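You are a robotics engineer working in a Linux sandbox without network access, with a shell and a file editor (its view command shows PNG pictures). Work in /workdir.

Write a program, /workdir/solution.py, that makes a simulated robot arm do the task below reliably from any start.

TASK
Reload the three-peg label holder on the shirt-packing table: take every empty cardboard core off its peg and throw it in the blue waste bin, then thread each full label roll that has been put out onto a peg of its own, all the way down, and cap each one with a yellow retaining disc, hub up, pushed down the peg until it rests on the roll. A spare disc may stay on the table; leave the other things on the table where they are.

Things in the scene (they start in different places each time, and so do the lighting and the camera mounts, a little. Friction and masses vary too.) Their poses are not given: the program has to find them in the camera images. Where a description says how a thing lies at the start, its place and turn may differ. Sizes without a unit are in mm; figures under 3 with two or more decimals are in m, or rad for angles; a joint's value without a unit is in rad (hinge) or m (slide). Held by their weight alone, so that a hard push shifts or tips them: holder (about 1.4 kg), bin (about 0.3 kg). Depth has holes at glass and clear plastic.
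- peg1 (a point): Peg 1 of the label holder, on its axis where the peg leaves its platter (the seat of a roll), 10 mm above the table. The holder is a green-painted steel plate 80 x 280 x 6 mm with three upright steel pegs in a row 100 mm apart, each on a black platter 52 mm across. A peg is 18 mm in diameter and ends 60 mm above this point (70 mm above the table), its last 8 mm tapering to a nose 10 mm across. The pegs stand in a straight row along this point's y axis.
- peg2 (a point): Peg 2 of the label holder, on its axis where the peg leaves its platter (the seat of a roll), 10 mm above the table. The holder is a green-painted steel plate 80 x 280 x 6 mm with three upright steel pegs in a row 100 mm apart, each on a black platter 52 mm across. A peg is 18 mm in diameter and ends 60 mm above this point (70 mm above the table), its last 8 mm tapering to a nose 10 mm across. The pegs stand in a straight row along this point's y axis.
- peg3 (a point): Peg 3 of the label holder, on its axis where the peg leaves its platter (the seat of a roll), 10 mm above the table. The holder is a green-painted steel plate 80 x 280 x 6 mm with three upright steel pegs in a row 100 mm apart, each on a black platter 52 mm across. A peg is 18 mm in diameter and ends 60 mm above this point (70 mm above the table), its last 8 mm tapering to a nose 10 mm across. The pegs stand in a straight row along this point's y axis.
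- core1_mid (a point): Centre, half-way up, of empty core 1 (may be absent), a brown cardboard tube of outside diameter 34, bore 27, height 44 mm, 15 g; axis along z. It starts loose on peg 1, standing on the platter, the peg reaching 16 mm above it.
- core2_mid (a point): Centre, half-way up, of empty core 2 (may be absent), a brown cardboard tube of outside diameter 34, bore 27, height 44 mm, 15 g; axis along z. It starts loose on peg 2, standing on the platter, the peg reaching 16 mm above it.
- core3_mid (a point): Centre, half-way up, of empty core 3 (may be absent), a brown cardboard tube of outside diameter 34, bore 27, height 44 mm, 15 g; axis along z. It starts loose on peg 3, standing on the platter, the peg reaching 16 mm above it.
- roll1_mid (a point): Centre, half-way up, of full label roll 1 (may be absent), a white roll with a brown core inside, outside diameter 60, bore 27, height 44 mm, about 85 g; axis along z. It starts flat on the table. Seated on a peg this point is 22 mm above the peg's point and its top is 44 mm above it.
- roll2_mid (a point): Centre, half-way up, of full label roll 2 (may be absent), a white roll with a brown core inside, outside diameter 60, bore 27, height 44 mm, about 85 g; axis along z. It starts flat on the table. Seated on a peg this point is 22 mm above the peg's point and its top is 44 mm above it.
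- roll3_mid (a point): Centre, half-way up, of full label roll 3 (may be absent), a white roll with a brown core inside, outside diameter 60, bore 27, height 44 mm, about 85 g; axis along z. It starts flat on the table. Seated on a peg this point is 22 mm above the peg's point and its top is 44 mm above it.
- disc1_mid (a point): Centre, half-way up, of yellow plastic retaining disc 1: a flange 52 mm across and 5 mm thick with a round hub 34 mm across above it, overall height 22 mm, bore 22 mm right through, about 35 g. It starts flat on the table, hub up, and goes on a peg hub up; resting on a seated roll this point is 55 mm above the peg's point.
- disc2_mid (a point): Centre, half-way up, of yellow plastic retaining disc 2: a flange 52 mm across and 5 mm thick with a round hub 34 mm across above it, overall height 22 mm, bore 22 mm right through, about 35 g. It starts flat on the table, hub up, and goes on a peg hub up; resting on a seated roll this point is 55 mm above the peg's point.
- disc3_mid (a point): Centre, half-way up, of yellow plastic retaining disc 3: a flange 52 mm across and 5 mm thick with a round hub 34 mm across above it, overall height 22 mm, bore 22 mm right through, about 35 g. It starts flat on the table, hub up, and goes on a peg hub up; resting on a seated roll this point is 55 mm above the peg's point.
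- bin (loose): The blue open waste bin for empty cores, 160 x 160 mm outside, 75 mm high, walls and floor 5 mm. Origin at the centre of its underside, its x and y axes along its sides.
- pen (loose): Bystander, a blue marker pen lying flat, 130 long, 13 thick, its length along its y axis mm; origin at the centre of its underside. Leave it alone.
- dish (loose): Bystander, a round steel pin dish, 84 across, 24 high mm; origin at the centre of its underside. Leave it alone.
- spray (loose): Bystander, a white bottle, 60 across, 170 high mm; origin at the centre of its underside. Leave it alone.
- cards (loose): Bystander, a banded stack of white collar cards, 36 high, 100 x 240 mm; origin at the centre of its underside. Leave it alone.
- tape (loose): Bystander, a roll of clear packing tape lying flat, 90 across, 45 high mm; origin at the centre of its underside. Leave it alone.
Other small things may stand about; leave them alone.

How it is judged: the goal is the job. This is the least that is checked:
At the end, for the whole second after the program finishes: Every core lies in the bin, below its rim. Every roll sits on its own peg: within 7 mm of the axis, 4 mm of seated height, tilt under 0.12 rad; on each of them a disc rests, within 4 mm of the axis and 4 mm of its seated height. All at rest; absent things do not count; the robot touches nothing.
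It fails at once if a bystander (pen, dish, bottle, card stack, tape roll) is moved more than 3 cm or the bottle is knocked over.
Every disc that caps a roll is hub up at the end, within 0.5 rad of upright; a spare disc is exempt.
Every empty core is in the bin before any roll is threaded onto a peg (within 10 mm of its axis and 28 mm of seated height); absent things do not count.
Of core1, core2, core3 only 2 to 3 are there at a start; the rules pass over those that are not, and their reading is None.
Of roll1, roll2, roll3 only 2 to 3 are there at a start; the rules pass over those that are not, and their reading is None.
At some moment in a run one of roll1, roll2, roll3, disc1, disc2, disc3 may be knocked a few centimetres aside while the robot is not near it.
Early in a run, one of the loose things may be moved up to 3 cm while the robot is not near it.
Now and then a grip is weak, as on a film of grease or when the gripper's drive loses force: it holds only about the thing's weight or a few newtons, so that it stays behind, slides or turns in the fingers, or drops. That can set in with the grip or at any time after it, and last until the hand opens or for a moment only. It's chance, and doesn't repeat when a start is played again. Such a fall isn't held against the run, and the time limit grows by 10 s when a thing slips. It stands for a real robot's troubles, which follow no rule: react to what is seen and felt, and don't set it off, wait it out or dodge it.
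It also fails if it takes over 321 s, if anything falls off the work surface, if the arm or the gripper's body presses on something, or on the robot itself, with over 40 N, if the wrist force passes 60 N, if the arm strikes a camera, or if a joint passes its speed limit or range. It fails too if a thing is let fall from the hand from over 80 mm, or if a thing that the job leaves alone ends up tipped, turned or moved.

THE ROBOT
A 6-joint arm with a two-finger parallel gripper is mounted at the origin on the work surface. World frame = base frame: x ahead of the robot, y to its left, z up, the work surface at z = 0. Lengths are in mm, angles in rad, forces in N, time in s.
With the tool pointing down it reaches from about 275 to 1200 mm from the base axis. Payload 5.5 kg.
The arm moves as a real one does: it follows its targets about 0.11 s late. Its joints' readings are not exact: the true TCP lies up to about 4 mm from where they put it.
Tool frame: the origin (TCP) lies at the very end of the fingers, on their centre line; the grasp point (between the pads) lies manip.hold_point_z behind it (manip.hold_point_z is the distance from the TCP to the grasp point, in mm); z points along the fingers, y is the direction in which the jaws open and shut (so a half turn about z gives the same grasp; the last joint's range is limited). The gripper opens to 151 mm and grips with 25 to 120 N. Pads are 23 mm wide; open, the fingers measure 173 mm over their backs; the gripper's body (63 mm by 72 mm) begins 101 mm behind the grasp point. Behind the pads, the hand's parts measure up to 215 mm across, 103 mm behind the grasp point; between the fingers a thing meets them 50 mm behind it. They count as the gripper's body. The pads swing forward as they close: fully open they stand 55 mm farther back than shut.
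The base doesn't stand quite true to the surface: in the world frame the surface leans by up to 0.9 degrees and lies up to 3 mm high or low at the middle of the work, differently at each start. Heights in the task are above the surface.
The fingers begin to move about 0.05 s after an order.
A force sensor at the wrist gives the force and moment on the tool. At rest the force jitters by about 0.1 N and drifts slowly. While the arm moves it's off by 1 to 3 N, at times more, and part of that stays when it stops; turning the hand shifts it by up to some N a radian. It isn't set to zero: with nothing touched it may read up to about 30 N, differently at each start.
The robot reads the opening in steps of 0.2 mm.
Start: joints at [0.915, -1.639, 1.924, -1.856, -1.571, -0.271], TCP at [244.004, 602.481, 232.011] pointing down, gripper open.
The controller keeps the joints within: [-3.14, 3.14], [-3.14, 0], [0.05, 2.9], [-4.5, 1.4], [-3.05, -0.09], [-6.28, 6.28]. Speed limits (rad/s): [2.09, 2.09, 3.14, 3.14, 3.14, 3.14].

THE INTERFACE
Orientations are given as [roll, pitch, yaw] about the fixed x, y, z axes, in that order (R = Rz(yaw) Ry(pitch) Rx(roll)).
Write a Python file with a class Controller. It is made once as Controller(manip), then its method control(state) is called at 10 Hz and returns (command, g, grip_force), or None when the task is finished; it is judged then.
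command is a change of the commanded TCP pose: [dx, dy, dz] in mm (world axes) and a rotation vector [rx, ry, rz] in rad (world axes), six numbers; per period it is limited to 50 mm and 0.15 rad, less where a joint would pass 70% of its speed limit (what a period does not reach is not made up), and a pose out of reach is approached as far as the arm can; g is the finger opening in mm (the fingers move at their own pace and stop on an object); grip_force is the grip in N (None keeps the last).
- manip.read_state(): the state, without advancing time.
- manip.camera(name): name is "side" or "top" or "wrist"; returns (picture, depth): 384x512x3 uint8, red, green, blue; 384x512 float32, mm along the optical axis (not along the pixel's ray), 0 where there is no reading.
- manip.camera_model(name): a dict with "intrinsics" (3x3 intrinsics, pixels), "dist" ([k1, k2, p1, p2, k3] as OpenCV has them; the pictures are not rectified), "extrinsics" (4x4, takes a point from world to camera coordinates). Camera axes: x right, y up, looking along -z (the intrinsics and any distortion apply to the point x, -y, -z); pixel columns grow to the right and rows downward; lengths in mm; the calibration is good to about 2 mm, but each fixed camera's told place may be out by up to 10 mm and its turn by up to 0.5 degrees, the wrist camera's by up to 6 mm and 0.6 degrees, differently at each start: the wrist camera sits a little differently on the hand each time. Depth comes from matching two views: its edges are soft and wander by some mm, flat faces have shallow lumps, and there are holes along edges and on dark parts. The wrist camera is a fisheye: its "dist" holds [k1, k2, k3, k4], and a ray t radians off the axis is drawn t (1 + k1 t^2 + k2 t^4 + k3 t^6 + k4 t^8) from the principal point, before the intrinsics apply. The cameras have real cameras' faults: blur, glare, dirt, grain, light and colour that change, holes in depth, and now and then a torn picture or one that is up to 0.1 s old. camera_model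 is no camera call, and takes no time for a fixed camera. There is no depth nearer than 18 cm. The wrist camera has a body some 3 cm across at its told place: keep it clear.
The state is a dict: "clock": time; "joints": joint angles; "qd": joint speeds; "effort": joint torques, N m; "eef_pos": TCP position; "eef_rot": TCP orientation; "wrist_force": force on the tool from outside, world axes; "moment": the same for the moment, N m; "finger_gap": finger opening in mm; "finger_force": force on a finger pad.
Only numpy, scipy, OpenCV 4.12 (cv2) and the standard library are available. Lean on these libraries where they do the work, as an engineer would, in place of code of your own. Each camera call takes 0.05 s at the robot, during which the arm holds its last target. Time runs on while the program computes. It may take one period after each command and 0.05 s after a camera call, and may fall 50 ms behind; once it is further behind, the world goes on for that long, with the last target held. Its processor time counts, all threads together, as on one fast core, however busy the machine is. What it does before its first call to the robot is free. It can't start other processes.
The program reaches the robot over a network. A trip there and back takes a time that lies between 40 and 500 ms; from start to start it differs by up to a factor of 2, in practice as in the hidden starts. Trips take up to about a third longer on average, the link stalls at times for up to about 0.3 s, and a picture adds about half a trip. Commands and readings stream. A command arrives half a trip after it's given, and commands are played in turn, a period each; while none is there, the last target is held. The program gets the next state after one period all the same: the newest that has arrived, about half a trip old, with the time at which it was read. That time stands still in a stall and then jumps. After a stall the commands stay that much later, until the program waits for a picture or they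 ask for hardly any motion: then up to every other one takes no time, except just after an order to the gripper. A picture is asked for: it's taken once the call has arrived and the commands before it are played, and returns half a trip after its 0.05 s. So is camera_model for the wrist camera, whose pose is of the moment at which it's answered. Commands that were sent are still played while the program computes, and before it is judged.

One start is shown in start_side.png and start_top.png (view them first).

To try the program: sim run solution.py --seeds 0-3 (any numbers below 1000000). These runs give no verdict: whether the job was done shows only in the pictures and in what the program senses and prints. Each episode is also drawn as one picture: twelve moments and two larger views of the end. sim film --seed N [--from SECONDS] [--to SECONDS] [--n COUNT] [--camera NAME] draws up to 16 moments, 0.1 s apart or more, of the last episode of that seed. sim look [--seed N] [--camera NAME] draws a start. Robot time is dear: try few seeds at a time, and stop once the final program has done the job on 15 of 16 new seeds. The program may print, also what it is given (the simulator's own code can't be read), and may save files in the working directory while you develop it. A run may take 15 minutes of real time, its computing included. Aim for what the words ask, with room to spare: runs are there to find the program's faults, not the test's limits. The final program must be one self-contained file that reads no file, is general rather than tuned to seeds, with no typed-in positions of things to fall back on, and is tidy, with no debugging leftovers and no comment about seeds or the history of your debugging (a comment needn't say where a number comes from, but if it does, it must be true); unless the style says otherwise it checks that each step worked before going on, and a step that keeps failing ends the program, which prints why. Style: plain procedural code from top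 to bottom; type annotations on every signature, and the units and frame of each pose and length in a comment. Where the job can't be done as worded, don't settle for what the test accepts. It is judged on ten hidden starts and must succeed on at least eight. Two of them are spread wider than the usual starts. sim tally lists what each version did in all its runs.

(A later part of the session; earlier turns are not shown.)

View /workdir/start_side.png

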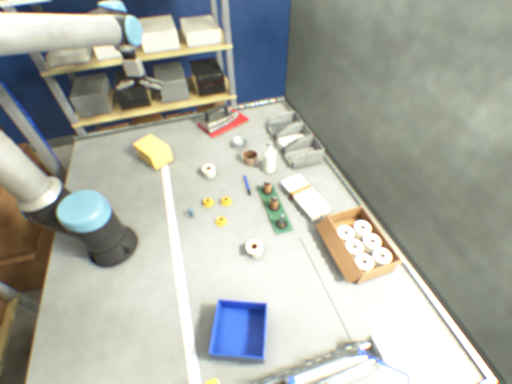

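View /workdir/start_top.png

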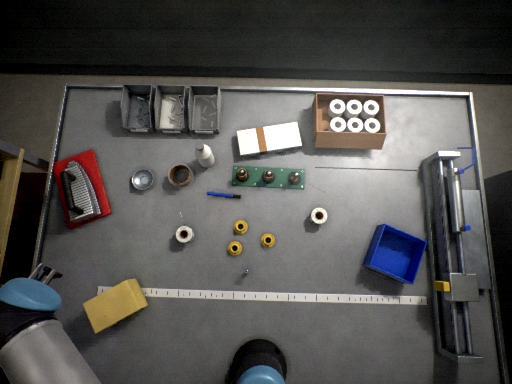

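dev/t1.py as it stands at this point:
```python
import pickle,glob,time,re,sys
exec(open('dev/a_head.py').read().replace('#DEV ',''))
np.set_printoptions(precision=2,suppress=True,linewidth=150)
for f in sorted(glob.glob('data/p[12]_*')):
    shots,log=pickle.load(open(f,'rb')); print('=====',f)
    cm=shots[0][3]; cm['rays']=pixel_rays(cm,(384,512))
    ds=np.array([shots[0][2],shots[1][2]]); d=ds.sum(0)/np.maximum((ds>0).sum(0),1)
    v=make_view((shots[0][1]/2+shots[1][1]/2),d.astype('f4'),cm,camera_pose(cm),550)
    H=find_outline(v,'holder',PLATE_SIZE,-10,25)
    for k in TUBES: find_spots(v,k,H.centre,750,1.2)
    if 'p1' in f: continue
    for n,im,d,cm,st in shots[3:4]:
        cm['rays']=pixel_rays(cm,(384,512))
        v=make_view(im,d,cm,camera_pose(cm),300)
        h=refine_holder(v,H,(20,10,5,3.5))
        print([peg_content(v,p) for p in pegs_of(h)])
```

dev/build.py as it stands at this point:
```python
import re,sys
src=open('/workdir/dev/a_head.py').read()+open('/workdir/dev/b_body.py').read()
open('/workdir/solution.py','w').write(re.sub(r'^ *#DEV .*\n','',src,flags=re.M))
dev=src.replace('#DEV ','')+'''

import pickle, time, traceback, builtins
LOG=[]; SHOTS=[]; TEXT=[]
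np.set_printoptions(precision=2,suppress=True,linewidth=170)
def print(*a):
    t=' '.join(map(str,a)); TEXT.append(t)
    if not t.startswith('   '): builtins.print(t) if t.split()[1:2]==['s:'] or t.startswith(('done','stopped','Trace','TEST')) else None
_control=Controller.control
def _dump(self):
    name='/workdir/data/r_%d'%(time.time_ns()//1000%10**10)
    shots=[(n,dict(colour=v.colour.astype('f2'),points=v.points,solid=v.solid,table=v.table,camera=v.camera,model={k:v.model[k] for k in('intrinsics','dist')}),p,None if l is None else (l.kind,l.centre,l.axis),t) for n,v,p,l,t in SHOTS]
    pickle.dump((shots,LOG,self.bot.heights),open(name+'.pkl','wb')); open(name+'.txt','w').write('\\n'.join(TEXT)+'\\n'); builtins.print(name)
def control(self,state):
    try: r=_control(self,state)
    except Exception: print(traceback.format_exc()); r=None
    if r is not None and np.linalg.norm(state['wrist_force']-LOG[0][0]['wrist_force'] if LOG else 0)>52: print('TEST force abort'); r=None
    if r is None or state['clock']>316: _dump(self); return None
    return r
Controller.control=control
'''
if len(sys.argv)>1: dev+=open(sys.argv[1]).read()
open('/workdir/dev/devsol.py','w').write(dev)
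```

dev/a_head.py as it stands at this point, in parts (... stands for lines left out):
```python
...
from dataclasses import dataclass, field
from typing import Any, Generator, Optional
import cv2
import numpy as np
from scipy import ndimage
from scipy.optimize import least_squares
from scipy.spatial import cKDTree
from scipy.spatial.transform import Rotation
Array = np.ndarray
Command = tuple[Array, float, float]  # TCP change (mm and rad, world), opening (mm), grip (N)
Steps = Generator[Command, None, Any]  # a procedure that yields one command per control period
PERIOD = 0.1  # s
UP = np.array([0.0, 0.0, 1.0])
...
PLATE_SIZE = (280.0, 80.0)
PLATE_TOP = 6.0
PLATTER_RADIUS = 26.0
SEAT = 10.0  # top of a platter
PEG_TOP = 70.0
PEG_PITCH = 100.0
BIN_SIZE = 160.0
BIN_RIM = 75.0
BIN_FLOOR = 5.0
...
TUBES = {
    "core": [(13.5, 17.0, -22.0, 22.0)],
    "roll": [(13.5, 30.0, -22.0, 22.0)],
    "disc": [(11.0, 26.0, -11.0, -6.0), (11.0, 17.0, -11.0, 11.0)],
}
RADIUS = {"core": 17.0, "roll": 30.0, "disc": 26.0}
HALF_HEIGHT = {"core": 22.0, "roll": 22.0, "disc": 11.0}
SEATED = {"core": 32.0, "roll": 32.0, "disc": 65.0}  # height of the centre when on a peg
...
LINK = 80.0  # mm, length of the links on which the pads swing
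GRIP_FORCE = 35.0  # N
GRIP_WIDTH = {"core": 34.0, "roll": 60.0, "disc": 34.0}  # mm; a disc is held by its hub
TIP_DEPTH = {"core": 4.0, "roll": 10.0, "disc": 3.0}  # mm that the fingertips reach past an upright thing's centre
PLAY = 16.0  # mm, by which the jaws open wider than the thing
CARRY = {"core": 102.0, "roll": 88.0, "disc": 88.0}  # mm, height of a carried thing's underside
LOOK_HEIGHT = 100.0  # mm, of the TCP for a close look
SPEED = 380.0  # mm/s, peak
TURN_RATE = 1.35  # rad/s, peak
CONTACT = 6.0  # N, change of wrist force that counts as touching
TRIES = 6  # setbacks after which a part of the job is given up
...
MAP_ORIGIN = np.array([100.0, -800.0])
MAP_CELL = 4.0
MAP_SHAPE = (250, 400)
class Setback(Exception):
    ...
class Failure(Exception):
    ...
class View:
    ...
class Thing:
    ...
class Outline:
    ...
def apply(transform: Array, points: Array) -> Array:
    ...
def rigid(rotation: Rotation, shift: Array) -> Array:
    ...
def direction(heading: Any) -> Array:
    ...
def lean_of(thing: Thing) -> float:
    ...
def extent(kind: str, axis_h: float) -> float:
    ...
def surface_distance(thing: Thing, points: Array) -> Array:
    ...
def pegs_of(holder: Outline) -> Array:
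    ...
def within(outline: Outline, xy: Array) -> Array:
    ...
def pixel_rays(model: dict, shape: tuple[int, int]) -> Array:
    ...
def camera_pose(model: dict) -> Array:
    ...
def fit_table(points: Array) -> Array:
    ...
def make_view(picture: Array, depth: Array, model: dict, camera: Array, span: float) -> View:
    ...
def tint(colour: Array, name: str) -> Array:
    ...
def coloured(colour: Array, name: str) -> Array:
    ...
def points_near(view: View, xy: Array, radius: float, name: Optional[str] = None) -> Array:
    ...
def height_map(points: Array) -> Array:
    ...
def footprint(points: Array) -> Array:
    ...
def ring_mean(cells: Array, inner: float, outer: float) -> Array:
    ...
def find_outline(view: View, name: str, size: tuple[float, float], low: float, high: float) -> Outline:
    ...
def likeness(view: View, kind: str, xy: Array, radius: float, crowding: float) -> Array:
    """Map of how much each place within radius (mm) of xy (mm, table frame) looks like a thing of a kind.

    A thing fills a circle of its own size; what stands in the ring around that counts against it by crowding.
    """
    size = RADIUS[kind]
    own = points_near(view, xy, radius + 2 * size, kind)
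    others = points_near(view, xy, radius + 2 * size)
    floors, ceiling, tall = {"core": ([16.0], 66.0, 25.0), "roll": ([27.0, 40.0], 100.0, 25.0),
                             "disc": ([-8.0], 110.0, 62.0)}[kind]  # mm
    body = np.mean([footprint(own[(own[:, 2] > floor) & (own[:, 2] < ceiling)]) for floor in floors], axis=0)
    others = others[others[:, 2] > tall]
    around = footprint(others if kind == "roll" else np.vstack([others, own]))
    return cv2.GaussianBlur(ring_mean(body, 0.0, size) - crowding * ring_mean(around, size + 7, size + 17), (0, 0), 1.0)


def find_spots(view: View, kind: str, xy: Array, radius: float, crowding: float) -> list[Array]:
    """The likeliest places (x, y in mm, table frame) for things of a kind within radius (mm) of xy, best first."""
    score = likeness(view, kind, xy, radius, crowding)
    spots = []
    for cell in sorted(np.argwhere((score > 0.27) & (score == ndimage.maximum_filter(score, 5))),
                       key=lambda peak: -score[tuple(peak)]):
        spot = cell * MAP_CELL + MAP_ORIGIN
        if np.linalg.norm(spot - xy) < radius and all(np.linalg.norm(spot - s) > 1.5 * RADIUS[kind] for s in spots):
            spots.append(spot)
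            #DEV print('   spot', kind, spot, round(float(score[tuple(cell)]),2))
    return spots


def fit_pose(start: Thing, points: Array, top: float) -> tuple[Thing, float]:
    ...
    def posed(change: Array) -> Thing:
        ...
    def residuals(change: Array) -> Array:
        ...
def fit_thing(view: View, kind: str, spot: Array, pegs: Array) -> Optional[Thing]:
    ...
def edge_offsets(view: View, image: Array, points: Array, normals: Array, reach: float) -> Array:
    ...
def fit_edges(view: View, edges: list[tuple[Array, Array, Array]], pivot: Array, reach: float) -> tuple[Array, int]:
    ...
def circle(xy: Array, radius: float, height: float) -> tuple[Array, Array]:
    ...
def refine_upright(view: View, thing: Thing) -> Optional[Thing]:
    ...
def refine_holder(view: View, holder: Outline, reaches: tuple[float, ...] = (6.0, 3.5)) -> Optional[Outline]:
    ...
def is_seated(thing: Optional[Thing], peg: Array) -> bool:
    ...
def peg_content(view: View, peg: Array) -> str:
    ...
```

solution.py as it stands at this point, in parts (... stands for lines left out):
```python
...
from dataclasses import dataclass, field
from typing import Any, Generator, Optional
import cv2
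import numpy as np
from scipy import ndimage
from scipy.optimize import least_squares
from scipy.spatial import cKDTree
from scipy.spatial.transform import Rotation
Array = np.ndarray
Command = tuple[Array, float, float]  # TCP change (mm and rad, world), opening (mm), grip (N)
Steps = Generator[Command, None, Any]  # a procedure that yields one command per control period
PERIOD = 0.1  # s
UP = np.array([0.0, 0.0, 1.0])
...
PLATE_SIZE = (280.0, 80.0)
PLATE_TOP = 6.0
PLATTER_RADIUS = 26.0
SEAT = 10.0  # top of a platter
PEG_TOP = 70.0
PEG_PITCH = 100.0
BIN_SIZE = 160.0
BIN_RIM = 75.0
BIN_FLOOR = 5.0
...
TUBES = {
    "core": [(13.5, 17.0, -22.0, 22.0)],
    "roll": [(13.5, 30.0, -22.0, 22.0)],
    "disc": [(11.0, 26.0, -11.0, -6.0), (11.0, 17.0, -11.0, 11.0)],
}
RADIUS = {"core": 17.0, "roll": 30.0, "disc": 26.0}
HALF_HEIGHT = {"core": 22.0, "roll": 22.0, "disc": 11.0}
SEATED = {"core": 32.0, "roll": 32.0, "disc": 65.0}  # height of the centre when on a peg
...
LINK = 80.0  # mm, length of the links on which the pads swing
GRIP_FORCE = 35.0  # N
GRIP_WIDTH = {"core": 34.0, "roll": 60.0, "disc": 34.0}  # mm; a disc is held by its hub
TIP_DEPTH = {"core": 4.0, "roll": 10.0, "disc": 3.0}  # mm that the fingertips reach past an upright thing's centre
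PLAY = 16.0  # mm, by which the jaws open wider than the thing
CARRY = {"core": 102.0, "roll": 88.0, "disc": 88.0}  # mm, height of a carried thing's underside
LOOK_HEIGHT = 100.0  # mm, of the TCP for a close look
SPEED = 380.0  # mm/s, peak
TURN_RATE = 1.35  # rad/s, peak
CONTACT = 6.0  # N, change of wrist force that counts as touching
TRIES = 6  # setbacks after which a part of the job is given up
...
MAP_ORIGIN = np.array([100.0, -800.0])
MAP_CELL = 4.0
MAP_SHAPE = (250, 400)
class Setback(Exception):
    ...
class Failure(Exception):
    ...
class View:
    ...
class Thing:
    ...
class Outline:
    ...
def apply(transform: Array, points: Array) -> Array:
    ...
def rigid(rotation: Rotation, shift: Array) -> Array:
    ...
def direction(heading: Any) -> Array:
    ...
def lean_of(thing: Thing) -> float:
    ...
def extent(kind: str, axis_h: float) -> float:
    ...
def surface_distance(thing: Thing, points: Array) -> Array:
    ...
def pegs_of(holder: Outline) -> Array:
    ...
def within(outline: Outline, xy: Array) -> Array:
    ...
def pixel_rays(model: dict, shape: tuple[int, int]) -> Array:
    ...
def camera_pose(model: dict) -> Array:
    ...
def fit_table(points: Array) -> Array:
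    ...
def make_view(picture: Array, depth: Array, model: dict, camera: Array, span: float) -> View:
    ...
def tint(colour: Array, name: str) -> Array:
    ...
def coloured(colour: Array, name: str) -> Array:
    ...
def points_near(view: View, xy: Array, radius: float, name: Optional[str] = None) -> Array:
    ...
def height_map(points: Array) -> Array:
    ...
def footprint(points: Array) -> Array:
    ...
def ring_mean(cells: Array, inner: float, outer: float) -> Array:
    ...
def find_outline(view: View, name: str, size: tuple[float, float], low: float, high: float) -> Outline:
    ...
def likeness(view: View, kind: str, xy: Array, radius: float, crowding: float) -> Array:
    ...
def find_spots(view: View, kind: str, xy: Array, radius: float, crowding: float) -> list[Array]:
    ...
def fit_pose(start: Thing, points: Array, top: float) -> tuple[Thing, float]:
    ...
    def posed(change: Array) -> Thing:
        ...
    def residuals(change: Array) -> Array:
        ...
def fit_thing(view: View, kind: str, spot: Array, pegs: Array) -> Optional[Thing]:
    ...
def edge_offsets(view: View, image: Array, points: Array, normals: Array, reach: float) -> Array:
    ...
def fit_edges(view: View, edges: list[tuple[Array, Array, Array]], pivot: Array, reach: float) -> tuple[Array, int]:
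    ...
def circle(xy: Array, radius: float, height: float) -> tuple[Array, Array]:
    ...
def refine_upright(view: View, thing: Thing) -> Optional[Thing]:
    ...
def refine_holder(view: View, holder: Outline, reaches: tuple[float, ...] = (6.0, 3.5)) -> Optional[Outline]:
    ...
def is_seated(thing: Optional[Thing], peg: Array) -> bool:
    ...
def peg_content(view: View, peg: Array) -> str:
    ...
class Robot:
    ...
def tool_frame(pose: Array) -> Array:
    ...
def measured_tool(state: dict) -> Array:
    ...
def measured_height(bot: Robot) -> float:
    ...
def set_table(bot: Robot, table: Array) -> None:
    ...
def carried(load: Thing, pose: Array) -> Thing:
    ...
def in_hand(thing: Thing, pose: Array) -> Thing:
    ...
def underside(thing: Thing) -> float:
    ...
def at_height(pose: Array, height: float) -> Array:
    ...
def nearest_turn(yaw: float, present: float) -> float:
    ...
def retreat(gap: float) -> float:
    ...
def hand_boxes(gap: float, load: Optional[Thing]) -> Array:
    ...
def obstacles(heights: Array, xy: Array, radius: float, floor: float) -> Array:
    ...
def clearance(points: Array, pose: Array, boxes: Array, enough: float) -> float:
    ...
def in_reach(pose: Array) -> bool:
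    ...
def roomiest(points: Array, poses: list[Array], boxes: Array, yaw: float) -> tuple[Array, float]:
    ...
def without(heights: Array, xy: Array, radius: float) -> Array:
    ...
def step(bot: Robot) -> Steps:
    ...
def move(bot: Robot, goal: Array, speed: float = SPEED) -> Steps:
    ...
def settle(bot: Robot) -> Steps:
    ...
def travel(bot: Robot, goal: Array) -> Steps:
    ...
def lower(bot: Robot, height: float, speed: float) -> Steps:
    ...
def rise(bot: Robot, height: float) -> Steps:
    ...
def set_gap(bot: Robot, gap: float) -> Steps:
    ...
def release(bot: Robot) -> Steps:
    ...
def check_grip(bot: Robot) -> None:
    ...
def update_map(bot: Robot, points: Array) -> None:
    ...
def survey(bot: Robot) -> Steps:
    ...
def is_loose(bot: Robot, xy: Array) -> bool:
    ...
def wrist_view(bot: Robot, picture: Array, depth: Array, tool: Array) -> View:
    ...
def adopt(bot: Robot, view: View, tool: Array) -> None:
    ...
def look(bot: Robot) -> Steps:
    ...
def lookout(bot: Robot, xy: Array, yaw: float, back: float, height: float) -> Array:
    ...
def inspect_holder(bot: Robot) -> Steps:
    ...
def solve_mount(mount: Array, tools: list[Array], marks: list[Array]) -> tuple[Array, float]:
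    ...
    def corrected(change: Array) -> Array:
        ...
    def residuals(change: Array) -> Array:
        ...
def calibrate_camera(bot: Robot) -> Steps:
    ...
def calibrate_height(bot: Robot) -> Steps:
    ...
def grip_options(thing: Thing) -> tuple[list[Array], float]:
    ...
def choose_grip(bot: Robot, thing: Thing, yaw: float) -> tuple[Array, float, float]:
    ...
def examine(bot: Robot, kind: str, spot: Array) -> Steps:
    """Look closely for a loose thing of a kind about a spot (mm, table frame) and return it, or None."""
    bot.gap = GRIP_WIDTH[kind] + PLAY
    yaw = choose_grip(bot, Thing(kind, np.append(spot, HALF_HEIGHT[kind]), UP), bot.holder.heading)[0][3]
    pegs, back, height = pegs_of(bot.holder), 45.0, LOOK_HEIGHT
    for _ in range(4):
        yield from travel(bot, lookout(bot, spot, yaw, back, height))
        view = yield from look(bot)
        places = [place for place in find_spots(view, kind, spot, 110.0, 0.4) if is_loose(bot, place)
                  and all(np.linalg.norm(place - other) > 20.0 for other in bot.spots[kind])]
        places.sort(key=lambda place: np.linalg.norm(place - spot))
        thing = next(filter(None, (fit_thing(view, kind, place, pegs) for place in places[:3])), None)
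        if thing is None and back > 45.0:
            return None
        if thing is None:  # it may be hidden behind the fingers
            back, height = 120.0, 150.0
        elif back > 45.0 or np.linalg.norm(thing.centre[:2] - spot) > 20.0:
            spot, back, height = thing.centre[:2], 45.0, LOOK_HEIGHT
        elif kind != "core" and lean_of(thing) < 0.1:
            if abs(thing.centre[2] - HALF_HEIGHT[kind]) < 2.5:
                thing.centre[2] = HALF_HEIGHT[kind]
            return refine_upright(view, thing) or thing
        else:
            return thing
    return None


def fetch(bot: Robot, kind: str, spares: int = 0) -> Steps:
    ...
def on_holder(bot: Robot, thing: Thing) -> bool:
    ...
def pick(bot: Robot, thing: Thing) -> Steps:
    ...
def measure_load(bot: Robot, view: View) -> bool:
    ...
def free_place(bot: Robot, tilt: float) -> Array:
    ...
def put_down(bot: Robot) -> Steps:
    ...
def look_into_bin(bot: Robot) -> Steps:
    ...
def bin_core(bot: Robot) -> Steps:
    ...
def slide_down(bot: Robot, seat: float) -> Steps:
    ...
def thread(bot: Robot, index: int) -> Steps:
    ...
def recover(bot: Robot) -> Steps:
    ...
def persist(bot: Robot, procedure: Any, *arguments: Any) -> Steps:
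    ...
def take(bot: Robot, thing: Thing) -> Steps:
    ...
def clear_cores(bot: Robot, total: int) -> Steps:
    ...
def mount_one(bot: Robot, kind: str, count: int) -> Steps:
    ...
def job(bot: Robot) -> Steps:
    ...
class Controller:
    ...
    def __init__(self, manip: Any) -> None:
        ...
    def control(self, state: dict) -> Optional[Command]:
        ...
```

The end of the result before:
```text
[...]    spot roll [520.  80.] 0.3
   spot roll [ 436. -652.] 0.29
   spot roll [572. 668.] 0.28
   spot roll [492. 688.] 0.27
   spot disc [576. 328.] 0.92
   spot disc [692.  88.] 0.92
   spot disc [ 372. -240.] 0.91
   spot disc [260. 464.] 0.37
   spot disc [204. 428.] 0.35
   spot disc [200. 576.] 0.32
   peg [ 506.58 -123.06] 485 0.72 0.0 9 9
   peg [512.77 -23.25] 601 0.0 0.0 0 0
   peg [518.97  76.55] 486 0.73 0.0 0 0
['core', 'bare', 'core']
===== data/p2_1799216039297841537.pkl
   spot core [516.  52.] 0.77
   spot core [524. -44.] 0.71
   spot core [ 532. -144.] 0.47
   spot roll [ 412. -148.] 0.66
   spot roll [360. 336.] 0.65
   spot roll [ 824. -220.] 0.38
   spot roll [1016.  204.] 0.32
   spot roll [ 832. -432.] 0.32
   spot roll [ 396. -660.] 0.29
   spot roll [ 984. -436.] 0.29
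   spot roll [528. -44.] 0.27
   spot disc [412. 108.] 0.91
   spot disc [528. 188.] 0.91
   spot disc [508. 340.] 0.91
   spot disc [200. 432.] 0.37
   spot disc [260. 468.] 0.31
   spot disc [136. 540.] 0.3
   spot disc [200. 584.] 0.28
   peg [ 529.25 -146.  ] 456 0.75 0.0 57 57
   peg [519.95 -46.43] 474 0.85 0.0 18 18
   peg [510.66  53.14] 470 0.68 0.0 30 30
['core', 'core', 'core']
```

```bash
cd /workdir; cat > dev/ed.py <<'E'
def edit(path, *pairs):
    s=open(path).read()
    for a,b in zip(pairs[::2],pairs[1::2]):
        assert s.count(a)==1,(s.count(a),a)
        s=s.replace(a,b)
    open(path,'w').write(s)
A='/workdir/dev/a_head.py'; B='/workdir/dev/b_body.py'
E
cd dev; python3 - <<'E'
from ed import *
edit(A,'''    others = others[others[:, 2] > tall]
    around = footprint(others if kind == "roll" else np.vstack([others, own]))
''','''    others = others[others[:, 2] > tall]
    around = footprint(others if kind == "roll" else np.vstack([others, own])) + 2 * footprint(others[others[:, 2] > 80.0])
''','(score > 0.27)','(score > 0.33)')
edit(B,'''        thing = next(filter(None, (fit_thing(view, kind, place, pegs) for place in places[:3])), None)
''','''        things = filter(None, (fit_thing(view, kind, place, pegs) for place in places[:3]))
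        thing = next((thing for thing in things if underside(thing) < 15.0 or on_holder(bot, thing)), None)
''')
E
cd ..; python3 dev/build.py; python3 dev/t1.py | grep  -E 'spot (roll|disc)|=='; sim run dev/devsol.py --seeds 1
```

```text
===== data/p1_1799215784.pkl
   spot roll [520. 408.] 0.64
   spot roll [412. -44.] 0.61
   spot roll [508. 300.] 0.58
   spot disc [ 384. -168.] 0.88
   spot disc [384. 332.] 0.83
   spot disc [412. 172.] 0.81
===== data/p2_1799215985349676448.pkl
   spot roll [392. 240.] 0.61
   spot roll [544. 292.] 0.58
   spot roll [ 524. -180.] 0.55
   spot disc [476. 184.] 0.9
   spot disc [464.  24.] 0.9
   spot disc [492. 388.] 0.88
===== data/p2_1799215985846036754.pkl
   spot roll [416. -16.] 0.54
   spot roll [428. 176.] 0.49
   spot disc [ 484. -124.] 0.91
   spot disc [508. 220.] 0.91
   spot disc [364. 316.] 0.91
===== data/p2_1799215986350976067.pkl
   spot roll [468.  60.] 0.64
   spot roll [ 460. -160.] 0.57
   spot roll [428. -40.] 0.56
   spot disc [560. 344.] 0.91
   spot disc [424. 328.] 0.9
   spot disc [496. 492.] 0.89
   spot disc [ 588. -240.] 0.36
===== data/p2_1799215992943571045.pkl
   spot roll [500. 292.] 0.64
   spot roll [ 404. -140.] 0.62
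   spot roll [548. 196.] 0.61
   spot disc [576. 328.] 0.92
   spot disc [692.  88.] 0.92
   spot disc [ 372. -240.] 0.91
===== data/p2_1799216039297841537.pkl
   spot roll [ 412. -148.] 0.66
   spot roll [360. 336.] 0.65
   spot disc [412. 108.] 0.91
   spot disc [528. 188.] 0.91
   spot disc [508. 340.] 0.91
seed 1: stopped at 229.06 s: the program stopped with an error, or used up its computing time (229.06 s, 0.75 s of it while the program computed)
  peaks (forces smoothed over 0.04 s; joint_speed as a share of its limit): {'wrist_N': 22.96, 'joint_speed': 0.41}
  printed:
    Traceback (most recent call last):
      File "/workdir/dev/devsol.py", line 1286, in control
        if r is None or state['clock']>316: _dump(self); return None
                                            ~~~~~^^^^^^
      File "/workdir/dev/devsol.py", line 1281, in _dump
        pickle.dump((shots,LOG,self.bot.heights),open(name+'.pkl','wb')); open(name+'.txt','w').write('\n'.join(TEXT)+'\n'); builtins.print(name)
        ~~~~~~~~~~~^^^^^^^^^^^^^^^^^^^^^^^^^^^^^^^^^^^^^^^^^^^^^^^^^^^^^
    OSError: [Errno 27] File too large
    107 s: the disc has shifted in the fingers
    136 s: the disc has shifted in the fingers
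    153 s: the disc has shifted in the fingers
    169 s: the disc has shifted in the fingers
    205 s: the disc has shifted in the fingers
    done after 229 s: 3 rolls threaded and capped
seed 1 drawn, picture: /workdir/pics/film_8_1.png
1 run
```

View /workdir/pics/film_8_1.png

```bash
cd /workdir; wc solution.py dev/*.py; ls -la data; df -h . | tail -1
```

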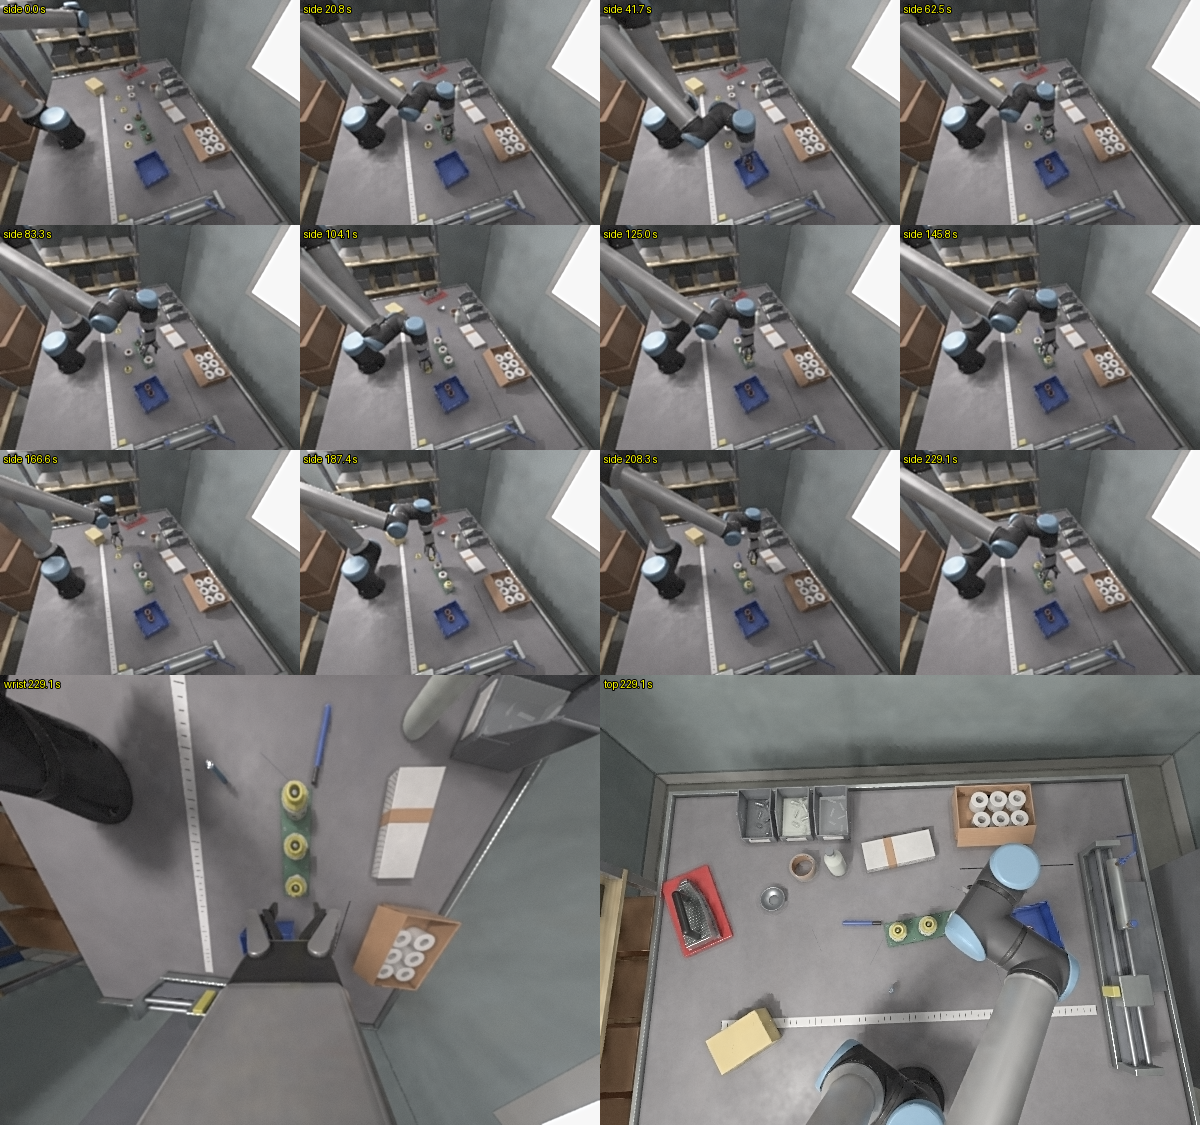

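```text
  1247   8047  61736 solution.py
   456   3118  23010 dev/a_head.py
   812   5050  40296 dev/b_body.py
    26     94   1479 dev/build.py
  1288   8228  64371 dev/devsol.py
     7     14    244 dev/ed.py
    28     62   1567 dev/perc0.py
    44    129   2088 dev/probe1.py
    41    111   2139 dev/probe2.py
    13     22    831 dev/t0.py
    16     39    829 dev/t1.py
    13     31    813 dev/v1.py
    24     61   1475 dev/v2.py
     8     15    536 dev/v3.py
  4023  25021 201414 total
total 130476
drwxr-xr-x 2 agent agent     4096 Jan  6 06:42 .
drwxr-xr-x 5 agent agent     4096 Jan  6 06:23 ..
-rw-r--r-- 1 agent agent 18008828 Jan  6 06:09 p1_1799215784.pkl
-rw-r--r-- 1 agent agent  9693730 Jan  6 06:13 p2_1799215985349676448.pkl
-rw-r--r-- 1 agent agent  9694313 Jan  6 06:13 p2_1799215985846036754.pkl
-rw-r--r-- 1 agent agent  9696062 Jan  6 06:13 p2_1799215986350976067.pkl
-rw-r--r-- 1 agent agent  9692564 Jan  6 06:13 p2_1799215992943571045.pkl
-rw-r--r-- 1 agent agent  9693147 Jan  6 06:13 p2_1799216039297841537.pkl
-rw-r--r-- 1 agent agent 67108864 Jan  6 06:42 r_7758252477.pkl
/dev/vda        252G  1.8G   80G   3% /
```

```bash
cd /workdir; rm data/r_*; cd dev; python3 - <<'E'
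from ed import *
edit('build.py',"""    shots=[(n,dict(colour=v.colour.astype('f2'),points=v.points,solid=v.solid,table=v.table,camera=v.camera,model={k:v.model[k] for k in('intrinsics','dist')}),p,None if l is None else (l.kind,l.centre,l.axis),t) for n,v,p,l,t in SHOTS]
""","""    shots=[(n,(v.raw[0].astype('u1'),(v.raw[1]*20).clip(0,65535).astype('u2'),{k:v.model[k] for k in('intrinsics','dist')},v.table@v.camera,v.raw[2]),p,None if l is None else (l.kind,l.centre,l.axis),t) for n,v,p,l,t in SHOTS[-62:]]
""","_control=Controller.control","""_mv=make_view
def make_view(picture,depth,model,camera,span):
    v=_mv(picture,depth,model,camera,span); v.raw=(picture,depth,span); return v
_control=Controller.control""")
edit(B,"bot.pose.copy(), bot.load, bot.state['clock']))","bot.pose.copy(), bot.load, bot.state['clock'])); print('   shot',len(SHOTS)-1,round(bot.state['clock'],1),bot.pose)")
E
cat > load.py <<'E'
import pickle,glob,sys
exec(open('/workdir/dev/a_head.py').read().replace('#DEV ','')+open('/workdir/dev/b_body.py').read().replace('#DEV ',''))
np.set_printoptions(precision=2,suppress=True,linewidth=170)
RAYS={}
def load(f=None):
    f=f or sorted(glob.glob('/workdir/data/r_*.pkl'))[-1]
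    return pickle.load(open(f if '/' in f else f'/workdir/data/{f}.pkl','rb'))
def view_of(shot):
    pic,d,m,cam,span=shot[1]; k=m['intrinsics'].tobytes()
    if k not in RAYS: RAYS[k]=pixel_rays(m,(384,512))
    m['rays']=RAYS[k]
    return make_view(pic,d.astype('f4')/20,m,cam,span)
def panel(shot,box=(176,120,160,140),z=3,lo=-10,hi=130):
    v=view_of(shot); x,y,w,h=box
    c=np.clip(v.colour[...,::-1]*130,0,255).astype('u1'); H=v.points[...,2]
    d=cv2.applyColorMap(np.clip((np.nan_to_num(H)-lo)/(hi-lo)*255,0,255).astype('u1'),cv2.COLORMAP_TURBO); d[np.isnan(H)]=0
    o=np.vstack([cv2.resize(c[y:y+h,x:x+w],None,fx=z,fy=z,interpolation=cv2.INTER_CUBIC),cv2.resize(d[y:y+h,x:x+w],None,fx=z,fy=z,interpolation=0)])
    cv2.putText(o,'%.1f'%shot[4],(4,18),0,0.6,(0,255,255),2); return o
def sheet(ps,n,name='/workdir/m.png'):
    ps=ps+[ps[0]*0]*(-len(ps)%n); cv2.imwrite(name,np.vstack([np.hstack(ps[i:i+n]) for i in range(0,len(ps),n)]))
E
cd ..; python3 dev/build.py; sim run dev/devsol.py --seeds 4; cat data/r_*.txt | grep -v '^   holder' | cut -c1-200
```

```text
seed 4: ran (139.31 s, 0.85 s of it while the program computed)
  peaks (forces smoothed over 0.04 s; joint_speed as a share of its limit): {'wrist_N': 21.72, 'joint_speed': 0.41}
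  printed:
    done after 137 s: 2 rolls threaded and capped
    /workdir/data/r_8479656807
seed 4 drawn, picture: /workdir/pics/film_9_4.png
1 run
   spot core [ 580. -156.] 0.77
   spot core [600. -56.] 0.75
   spot core [620.  40.] 0.75
   spot roll [428. 176.] 0.6
   spot roll [416. -16.] 0.56
   spot disc [508. 220.] 0.91
   spot disc [ 484. -124.] 0.91
   spot disc [364. 316.] 0.91
   mount [-0.84 -0.26 -1.42  2.19  6.66] 0.33281999068658247 0.10961796426992272
   shot 1 12.6 [ 579.67 -185.15  134.95    1.37    0.  ]
   peg [ 583.98 -160.59] 692 0.81 0.0 8 8
   peg [605.36 -62.9 ] 713 0.93 0.0 5 5
   peg [626.75  34.79] 731 0.72 0.0 2 2
12.6 contents ['core', 'core', 'core']
   touch [-2.53  1.13  6.44] 4.70075979419245
16.4 pick Thing(kind='core', centre=array([ 583.98, -160.59,   32.  ]), axis=array([0., 0., 1.])) [ 583.98 -160.59   26.17    1.31    0.  ] 14.0
   gripped 31.309000000000005 34.549869702154865
   shot 2 23.1 [ 448.35 -448.38  125.56    1.3     0.  ]
   bin Outline(centre=array([ 462.82, -345.87]), heading=np.float64(1.315613829040158))
23.1 bin [ 462.82 -345.87   21.17    1.32    0.  ] 14.0
28.6 pick Thing(kind='core', centre=array([605.36, -62.9 ,  32.  ]), axis=array([0., 0., 1.])) [605.36 -62.9   26.17   1.31   0.  ] 14.0
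   gripped 31.07 34.570491094233375
   shot 3 36.1 [ 441.35 -428.13  125.      1.32    0.  ]
   spot core [ 464. -344.] 0.5
   bin Outline(centre=array([ 464.11, -344.94]), heading=np.float64(1.304544266811189))
36.1 bin [ 452.53 -387.39   21.17    1.3     0.  ] 5.8809954032700125
41.7 pick Thing(kind='core', centre=array([626.75,  34.79,  32.  ]), axis=array([0., 0., 1.])) [626.75  34.79  26.17   1.31   0.  ] 14.0
   gripped 31.309000000000005 34.58642986949599
   shot 4 50.3 [ 441.75 -426.95  125.02    1.3     0.  ]
   spot core [ 464. -348.] 0.51
   spot core [ 452. -388.] 0.48
   bin Outline(centre=array([ 463.58, -347.09]), heading=np.float64(1.3101938967476834))
50.3 bin [ 474.91 -304.57   21.17    1.31    0.  ] 3.8604840982823507
   shot 5 57.4 [ 441.66 -429.22  125.04    1.31    0.  ]
   spot core [ 476. -308.] 0.59
   spot core [ 464. -344.] 0.52
   spot core [ 452. -384.] 0.49
   bin Outline(centre=array([ 463.55, -346.4 ]), heading=np.float64(1.3156139621982126))
   shot 6 59.2 [ 578.72 -185.17  134.7     1.36    0.  ]
   peg [ 584.48 -160.47] 823 0.0 0.0 30 11
   peg [605.7  -62.75] 845 0.0 0.0 48 8
   peg [626.91  34.98] 735 0.0 0.0 24 3
59.2 contents ['bare', 'bare', 'bare']
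   shot 7 61.3 [421.02 128.2  100.23   1.31   0.  ]
   spot roll [436. 172.] 0.79
   fit roll [434.61 170.72  22.05] [0.   0.01 1.  ] 0.47
   ring roll [434.94 170.44  22.  ] [ 0.33 -0.28  0.  ] 48
61.3 pick Thing(kind='roll', centre=array([434.94, 170.44,  22.  ]), axis=array([0., 0., 1.])) [434.94 170.44   6.16   1.31   0.  ] 14.0
   gripped 57.838 35.57030909493193
   shot 8 66.8 [434.97 170.4   94.06   1.31   0.  ]
   load 1897 [ 0.31 -0.23  0.4 ] [-0.  0.  1.] 0.38
   ring roll [435.04 170.85 109.9 ] [0.08 0.46 0.  ] 43
   load ring [ 0.46 -0.05  0.  ]
66.8 thread roll 0 [ 584.48 -160.47   16.16    1.36    0.  ] 14.0
   shot 9 68.9 [ 574.85 -204.28   94.85    1.36    0.  ]
   load 1907 [ 0.09 -0.28  0.48] [-0.  0.  1.] 0.46
   ring roll [ 574.9  -203.81  110.69] [-0.    0.01  0.  ] 41
   load ring [ 0.01 -0.01  0.  ]
   slide [-2.37  0.67  8.45] 0.37
   shot 10 76.8 [ 579.24 -185.13  134.95    1.36    0.  ]
   peg [ 584.74 -160.82] 1029 1.0 0.98 0 0
   fit roll [ 584.33 -161.43   32.  ] [ 0.01 -0.    1.  ] 0.49
   peg [605.73 -63.04] 855 0.0 0.0 53 10
   peg [626.71  34.73] 703 0.0 0.0 20 2
76.8 contents ['roll', 'bare', 'bare']
   shot 11 78.5 [408.94 -63.66 100.37   1.31   0.  ]
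   spot roll [420. -20.] 0.81
   fit roll [420.17 -21.6   21.98] [0.01 0.   1.  ] 0.43
   ring roll [420.53 -21.93  22.  ] [ 0.36 -0.33  0.  ] 48
78.5 pick Thing(kind='roll', centre=array([420.53, -21.93,  22.  ]), axis=array([0., 0., 1.])) [420.53 -21.93   6.16   1.31   0.  ] 14.0
   gripped 57.599000000000004 37.0758206465689
   shot 12 84.0 [420.56 -21.95  94.1    1.31   0.  ]
   load 1857 [ 0.21 -0.08  0.4 ] [ 0. -0.  1.] 0.41
   ring roll [420.56 -21.82 109.94] [-0.01  0.13  0.  ] 42
   load ring [ 0.13 -0.04  0.  ]
84.0 thread roll 1 [605.73 -63.04  16.16   1.36   0.  ] 14.0
   shot 13 85.6 [ 596.35 -107.04   93.74    1.36    0.  ]
   load 1843 [0.2  0.02 0.36] [ 0. -0.  1.] 0.41
   ring roll [ 596.39 -107.04  109.58] [ 0.06 -0.13  0.  ] 39
   load ring [-0.12  0.08  0.  ]
   slide [-3.94  1.64 12.09] 0.24
   shot 14 93.6 [ 580.41 -185.41  135.13    1.37    0.  ]
   peg [ 584.79 -161.06] 1027 1.0 0.98 0 0
   fit roll [ 584.98 -161.94   31.99] [ 0. -0.  1.] 0.45
   peg [605.85 -63.3 ] 1040 1.0 1.0 0 0
   fit roll [606.18 -63.31  32.04] [0. 0. 1.] 0.46
   peg [626.91  34.46] 729 0.0 0.0 39 6
93.6 contents ['roll', 'roll', 'bare']
   spot core [ 452. -384.] 0.53
   spot core [ 464. -344.] 0.47
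   spot roll [608. -64.] 0.87
   spot roll [ 584. -164.] 0.83
   spot roll [ 980. -444.] 0.37
   spot disc [516. 216.] 0.92
   spot disc [ 488. -128.] 0.91
   spot disc [368. 312.] 0.9
   shot 16 104.0 [ 968.38 -487.47   98.61    1.31    0.  ]
   spot roll [ 972. -428.] 0.56
   spot roll [ 968. -340.] 0.53
   spot roll [ 916. -356.] 0.37
   fit roll [ 966.83 -422.75   52.94] [-0.04  0.03  1.  ] 2.29
   fit roll [ 962.7  -426.56   60.78] [0.99 0.15 0.02] 2.64
   fit roll [ 967.3  -424.68   60.69] [ 0.48  0.88 -0.01] 2.74
   fit roll [ 969.07 -426.75   60.81] [-0.13  0.99  0.02] 2.85
   fit roll [ 955.86 -342.1    51.76] [-0.01  0.01  1.  ] 1.36
   fit roll [ 956.48 -342.49   48.9 ] [ 0.99  0.12 -0.1 ] 2.97
   fit roll [ 959.6  -341.13   48.9 ] [0.89 0.46 0.05] 3.03
   fit roll [ 960.97 -343.76   48.85] [-0.67  0.72 -0.18] 2.99
   fit roll [ 916.52 -355.91   51.85] [-0.    0.01  1.  ] 1.94
   fit roll [ 917.63 -355.56   45.81] [ 1.   -0.07  0.02] 3.1
   fit roll [ 915.66 -354.96   54.14] [ 0.11  0.96 -0.25] 3.19
   fit roll [ 916.34 -356.93   54.46] [ 0.01  0.98 -0.21] 3.29
   shot 17 105.4 [ 949.   -559.79  150.14    1.31    0.  ]
   spot roll [ 972. -428.] 0.56
   spot roll [ 948. -348.] 0.48
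   spot roll [ 888. -400.] 0.42
   fit roll [ 967.34 -428.38   58.27] [-0.02  0.22  0.97] 3.55
   fit roll [ 966.92 -427.     61.27] [ 1.    0.04 -0.05] 3.11
   fit roll [ 970.83 -427.19   61.12] [ 0.44  0.9  -0.04] 3.04
   fit roll [ 970.76 -424.92   61.84] [-0.49  0.87  0.11] 3.37
   fit roll [ 951.92 -345.34   51.73] [0.01 0.01 1.  ] 1.1
   fit roll [ 952.13 -346.06   48.79] [ 1.   -0.06 -0.03] 3.0
   fit roll [ 950.61 -349.28   47.51] [ 0.55  0.83 -0.02] 2.87
   fit roll [ 954.42 -349.71   48.31] [-0.7   0.71 -0.1 ] 3.0
   fit roll [ 882.92 -402.93   51.69] [-0.01  0.01  1.  ] 2.09
   fit roll [ 884.92 -404.36   49.38] [0.94 0.33 0.1 ] 3.2
   fit roll [ 885.87 -404.58   49.65] [0.91 0.38 0.14] 3.24
   fit roll [ 887.72 -406.47   46.96] [-0.7   0.71 -0.11] 3.23
   shot 18 109.5 [504.4  172.29 101.54   1.31   0.  ]
   spot disc [516. 216.] 0.75
   fit disc [514.14 214.33  10.66] [-0. -0.  1.] 0.65
   ring disc [514.13 215.14  11.  ] [-0.01  0.81  0.  ] 96
109.5 pick Thing(kind='disc', centre=array([514.13, 215.14,  11.  ]), axis=array([0., 0., 1.])) [514.13 215.14   6.17   1.31   0.  ] 14.0
   gripped 32.265 34.770173833239824
   shot 19 114.8 [514.17 215.14  94.06   1.31   0.  ]
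   load 772 [-0.12 -0.11  0.3 ] [0.02 0.   1.  ] 0.86
   ring disc [513.6  215.1   98.88] [-0.57 -0.04  0.  ] 38
   load ring [-0.19 -0.54  0.  ]
114.8 thread disc 0 [ 584.79 -161.06   60.17    1.36    0.  ] 14.0
   shot 20 117.1 [ 575.16 -204.89   95.14    1.36    0.  ]
   load 789 [0.16 0.23 0.28] [0.01 0.02 1.  ] 0.87
   ring disc [ 574.72 -201.55   99.97] [0.14 3.42 0.  ] 37
   load ring [ 3.37 -0.59  0.  ]
   slide [-1.47  0.6   8.13] 0.43
   shot 21 123.0 [ 580.   -185.35  134.9     1.36    0.  ]
   peg [ 586.1  -162.39] 912 1.0 0.98 669 669
   fit disc [ 585.63 -165.06   64.82] [-0.01 -0.    1.  ] 0.57
   peg [606.25 -64.44] 1030 1.0 1.0 0 0
   fit roll [606.6  -64.43  32.01] [0. 0. 1.] 0.45
   peg [626.4   33.51] 747 0.0 0.0 32 0
123.0 contents ['disc', 'roll', 'bare']
   shot 22 124.5 [ 476.32 -171.46  100.28    1.31    0.  ]
   spot disc [ 584. -164.] 0.8
   spot disc [ 488. -128.] 0.79
   fit disc [ 487.53 -128.72   10.69] [ 0. -0.  1.] 0.63
   ring disc [ 487.67 -128.29   11.  ] [0.15 0.44 0.  ] 96
124.5 pick Thing(kind='disc', centre=array([ 487.67, -128.29,   11.  ]), axis=array([0., 0., 1.])) [ 487.67 -128.29    6.17    1.31    0.  ] 14.0
   gripped 30.592000000000002 36.16346147842705
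   shot 23 129.7 [ 487.68 -128.28   94.14    1.31    0.  ]
   load 790 [ 0.03  0.13 -0.27] [0.01 0.03 1.  ] 1.09
   ring disc [ 487.66 -125.03   98.96] [-0.02  3.25  0.  ] 36
   load ring [ 3.13 -0.86  0.  ]
129.7 thread disc 1 [606.25 -64.44  60.17   1.37   0.  ] 14.0
   shot 24 131.1 [ 597.26 -108.55   93.82    1.37    0.  ]
   load 851 [-2.79  0.99  0.24] [0.01 0.02 1.  ] 1.14
   ring disc [ 596.71 -107.72   98.65] [-0.34 -2.41  0.  ] 39
   load ring [-2.43  0.15  0.  ]
   slide [-4.23  1.41 11.49] 0.39
   shot 25 137.5 [ 581.58 -186.78  135.07    1.37    0.  ]
   peg [ 585.68 -162.23] 907 1.0 0.98 685 685
   fit disc [ 585.5  -164.88   64.87] [0.   0.01 1.  ] 0.65
   peg [606.14 -64.35] 949 1.0 1.0 723 723
   fit disc [607.36 -64.7   64.74] [0.   0.01 1.  ] 0.58
   peg [626.6   33.54] 705 0.0 0.0 31 5
137.5 contents ['disc', 'disc', 'bare']
done after 137 s: 2 rolls threaded and capped
```

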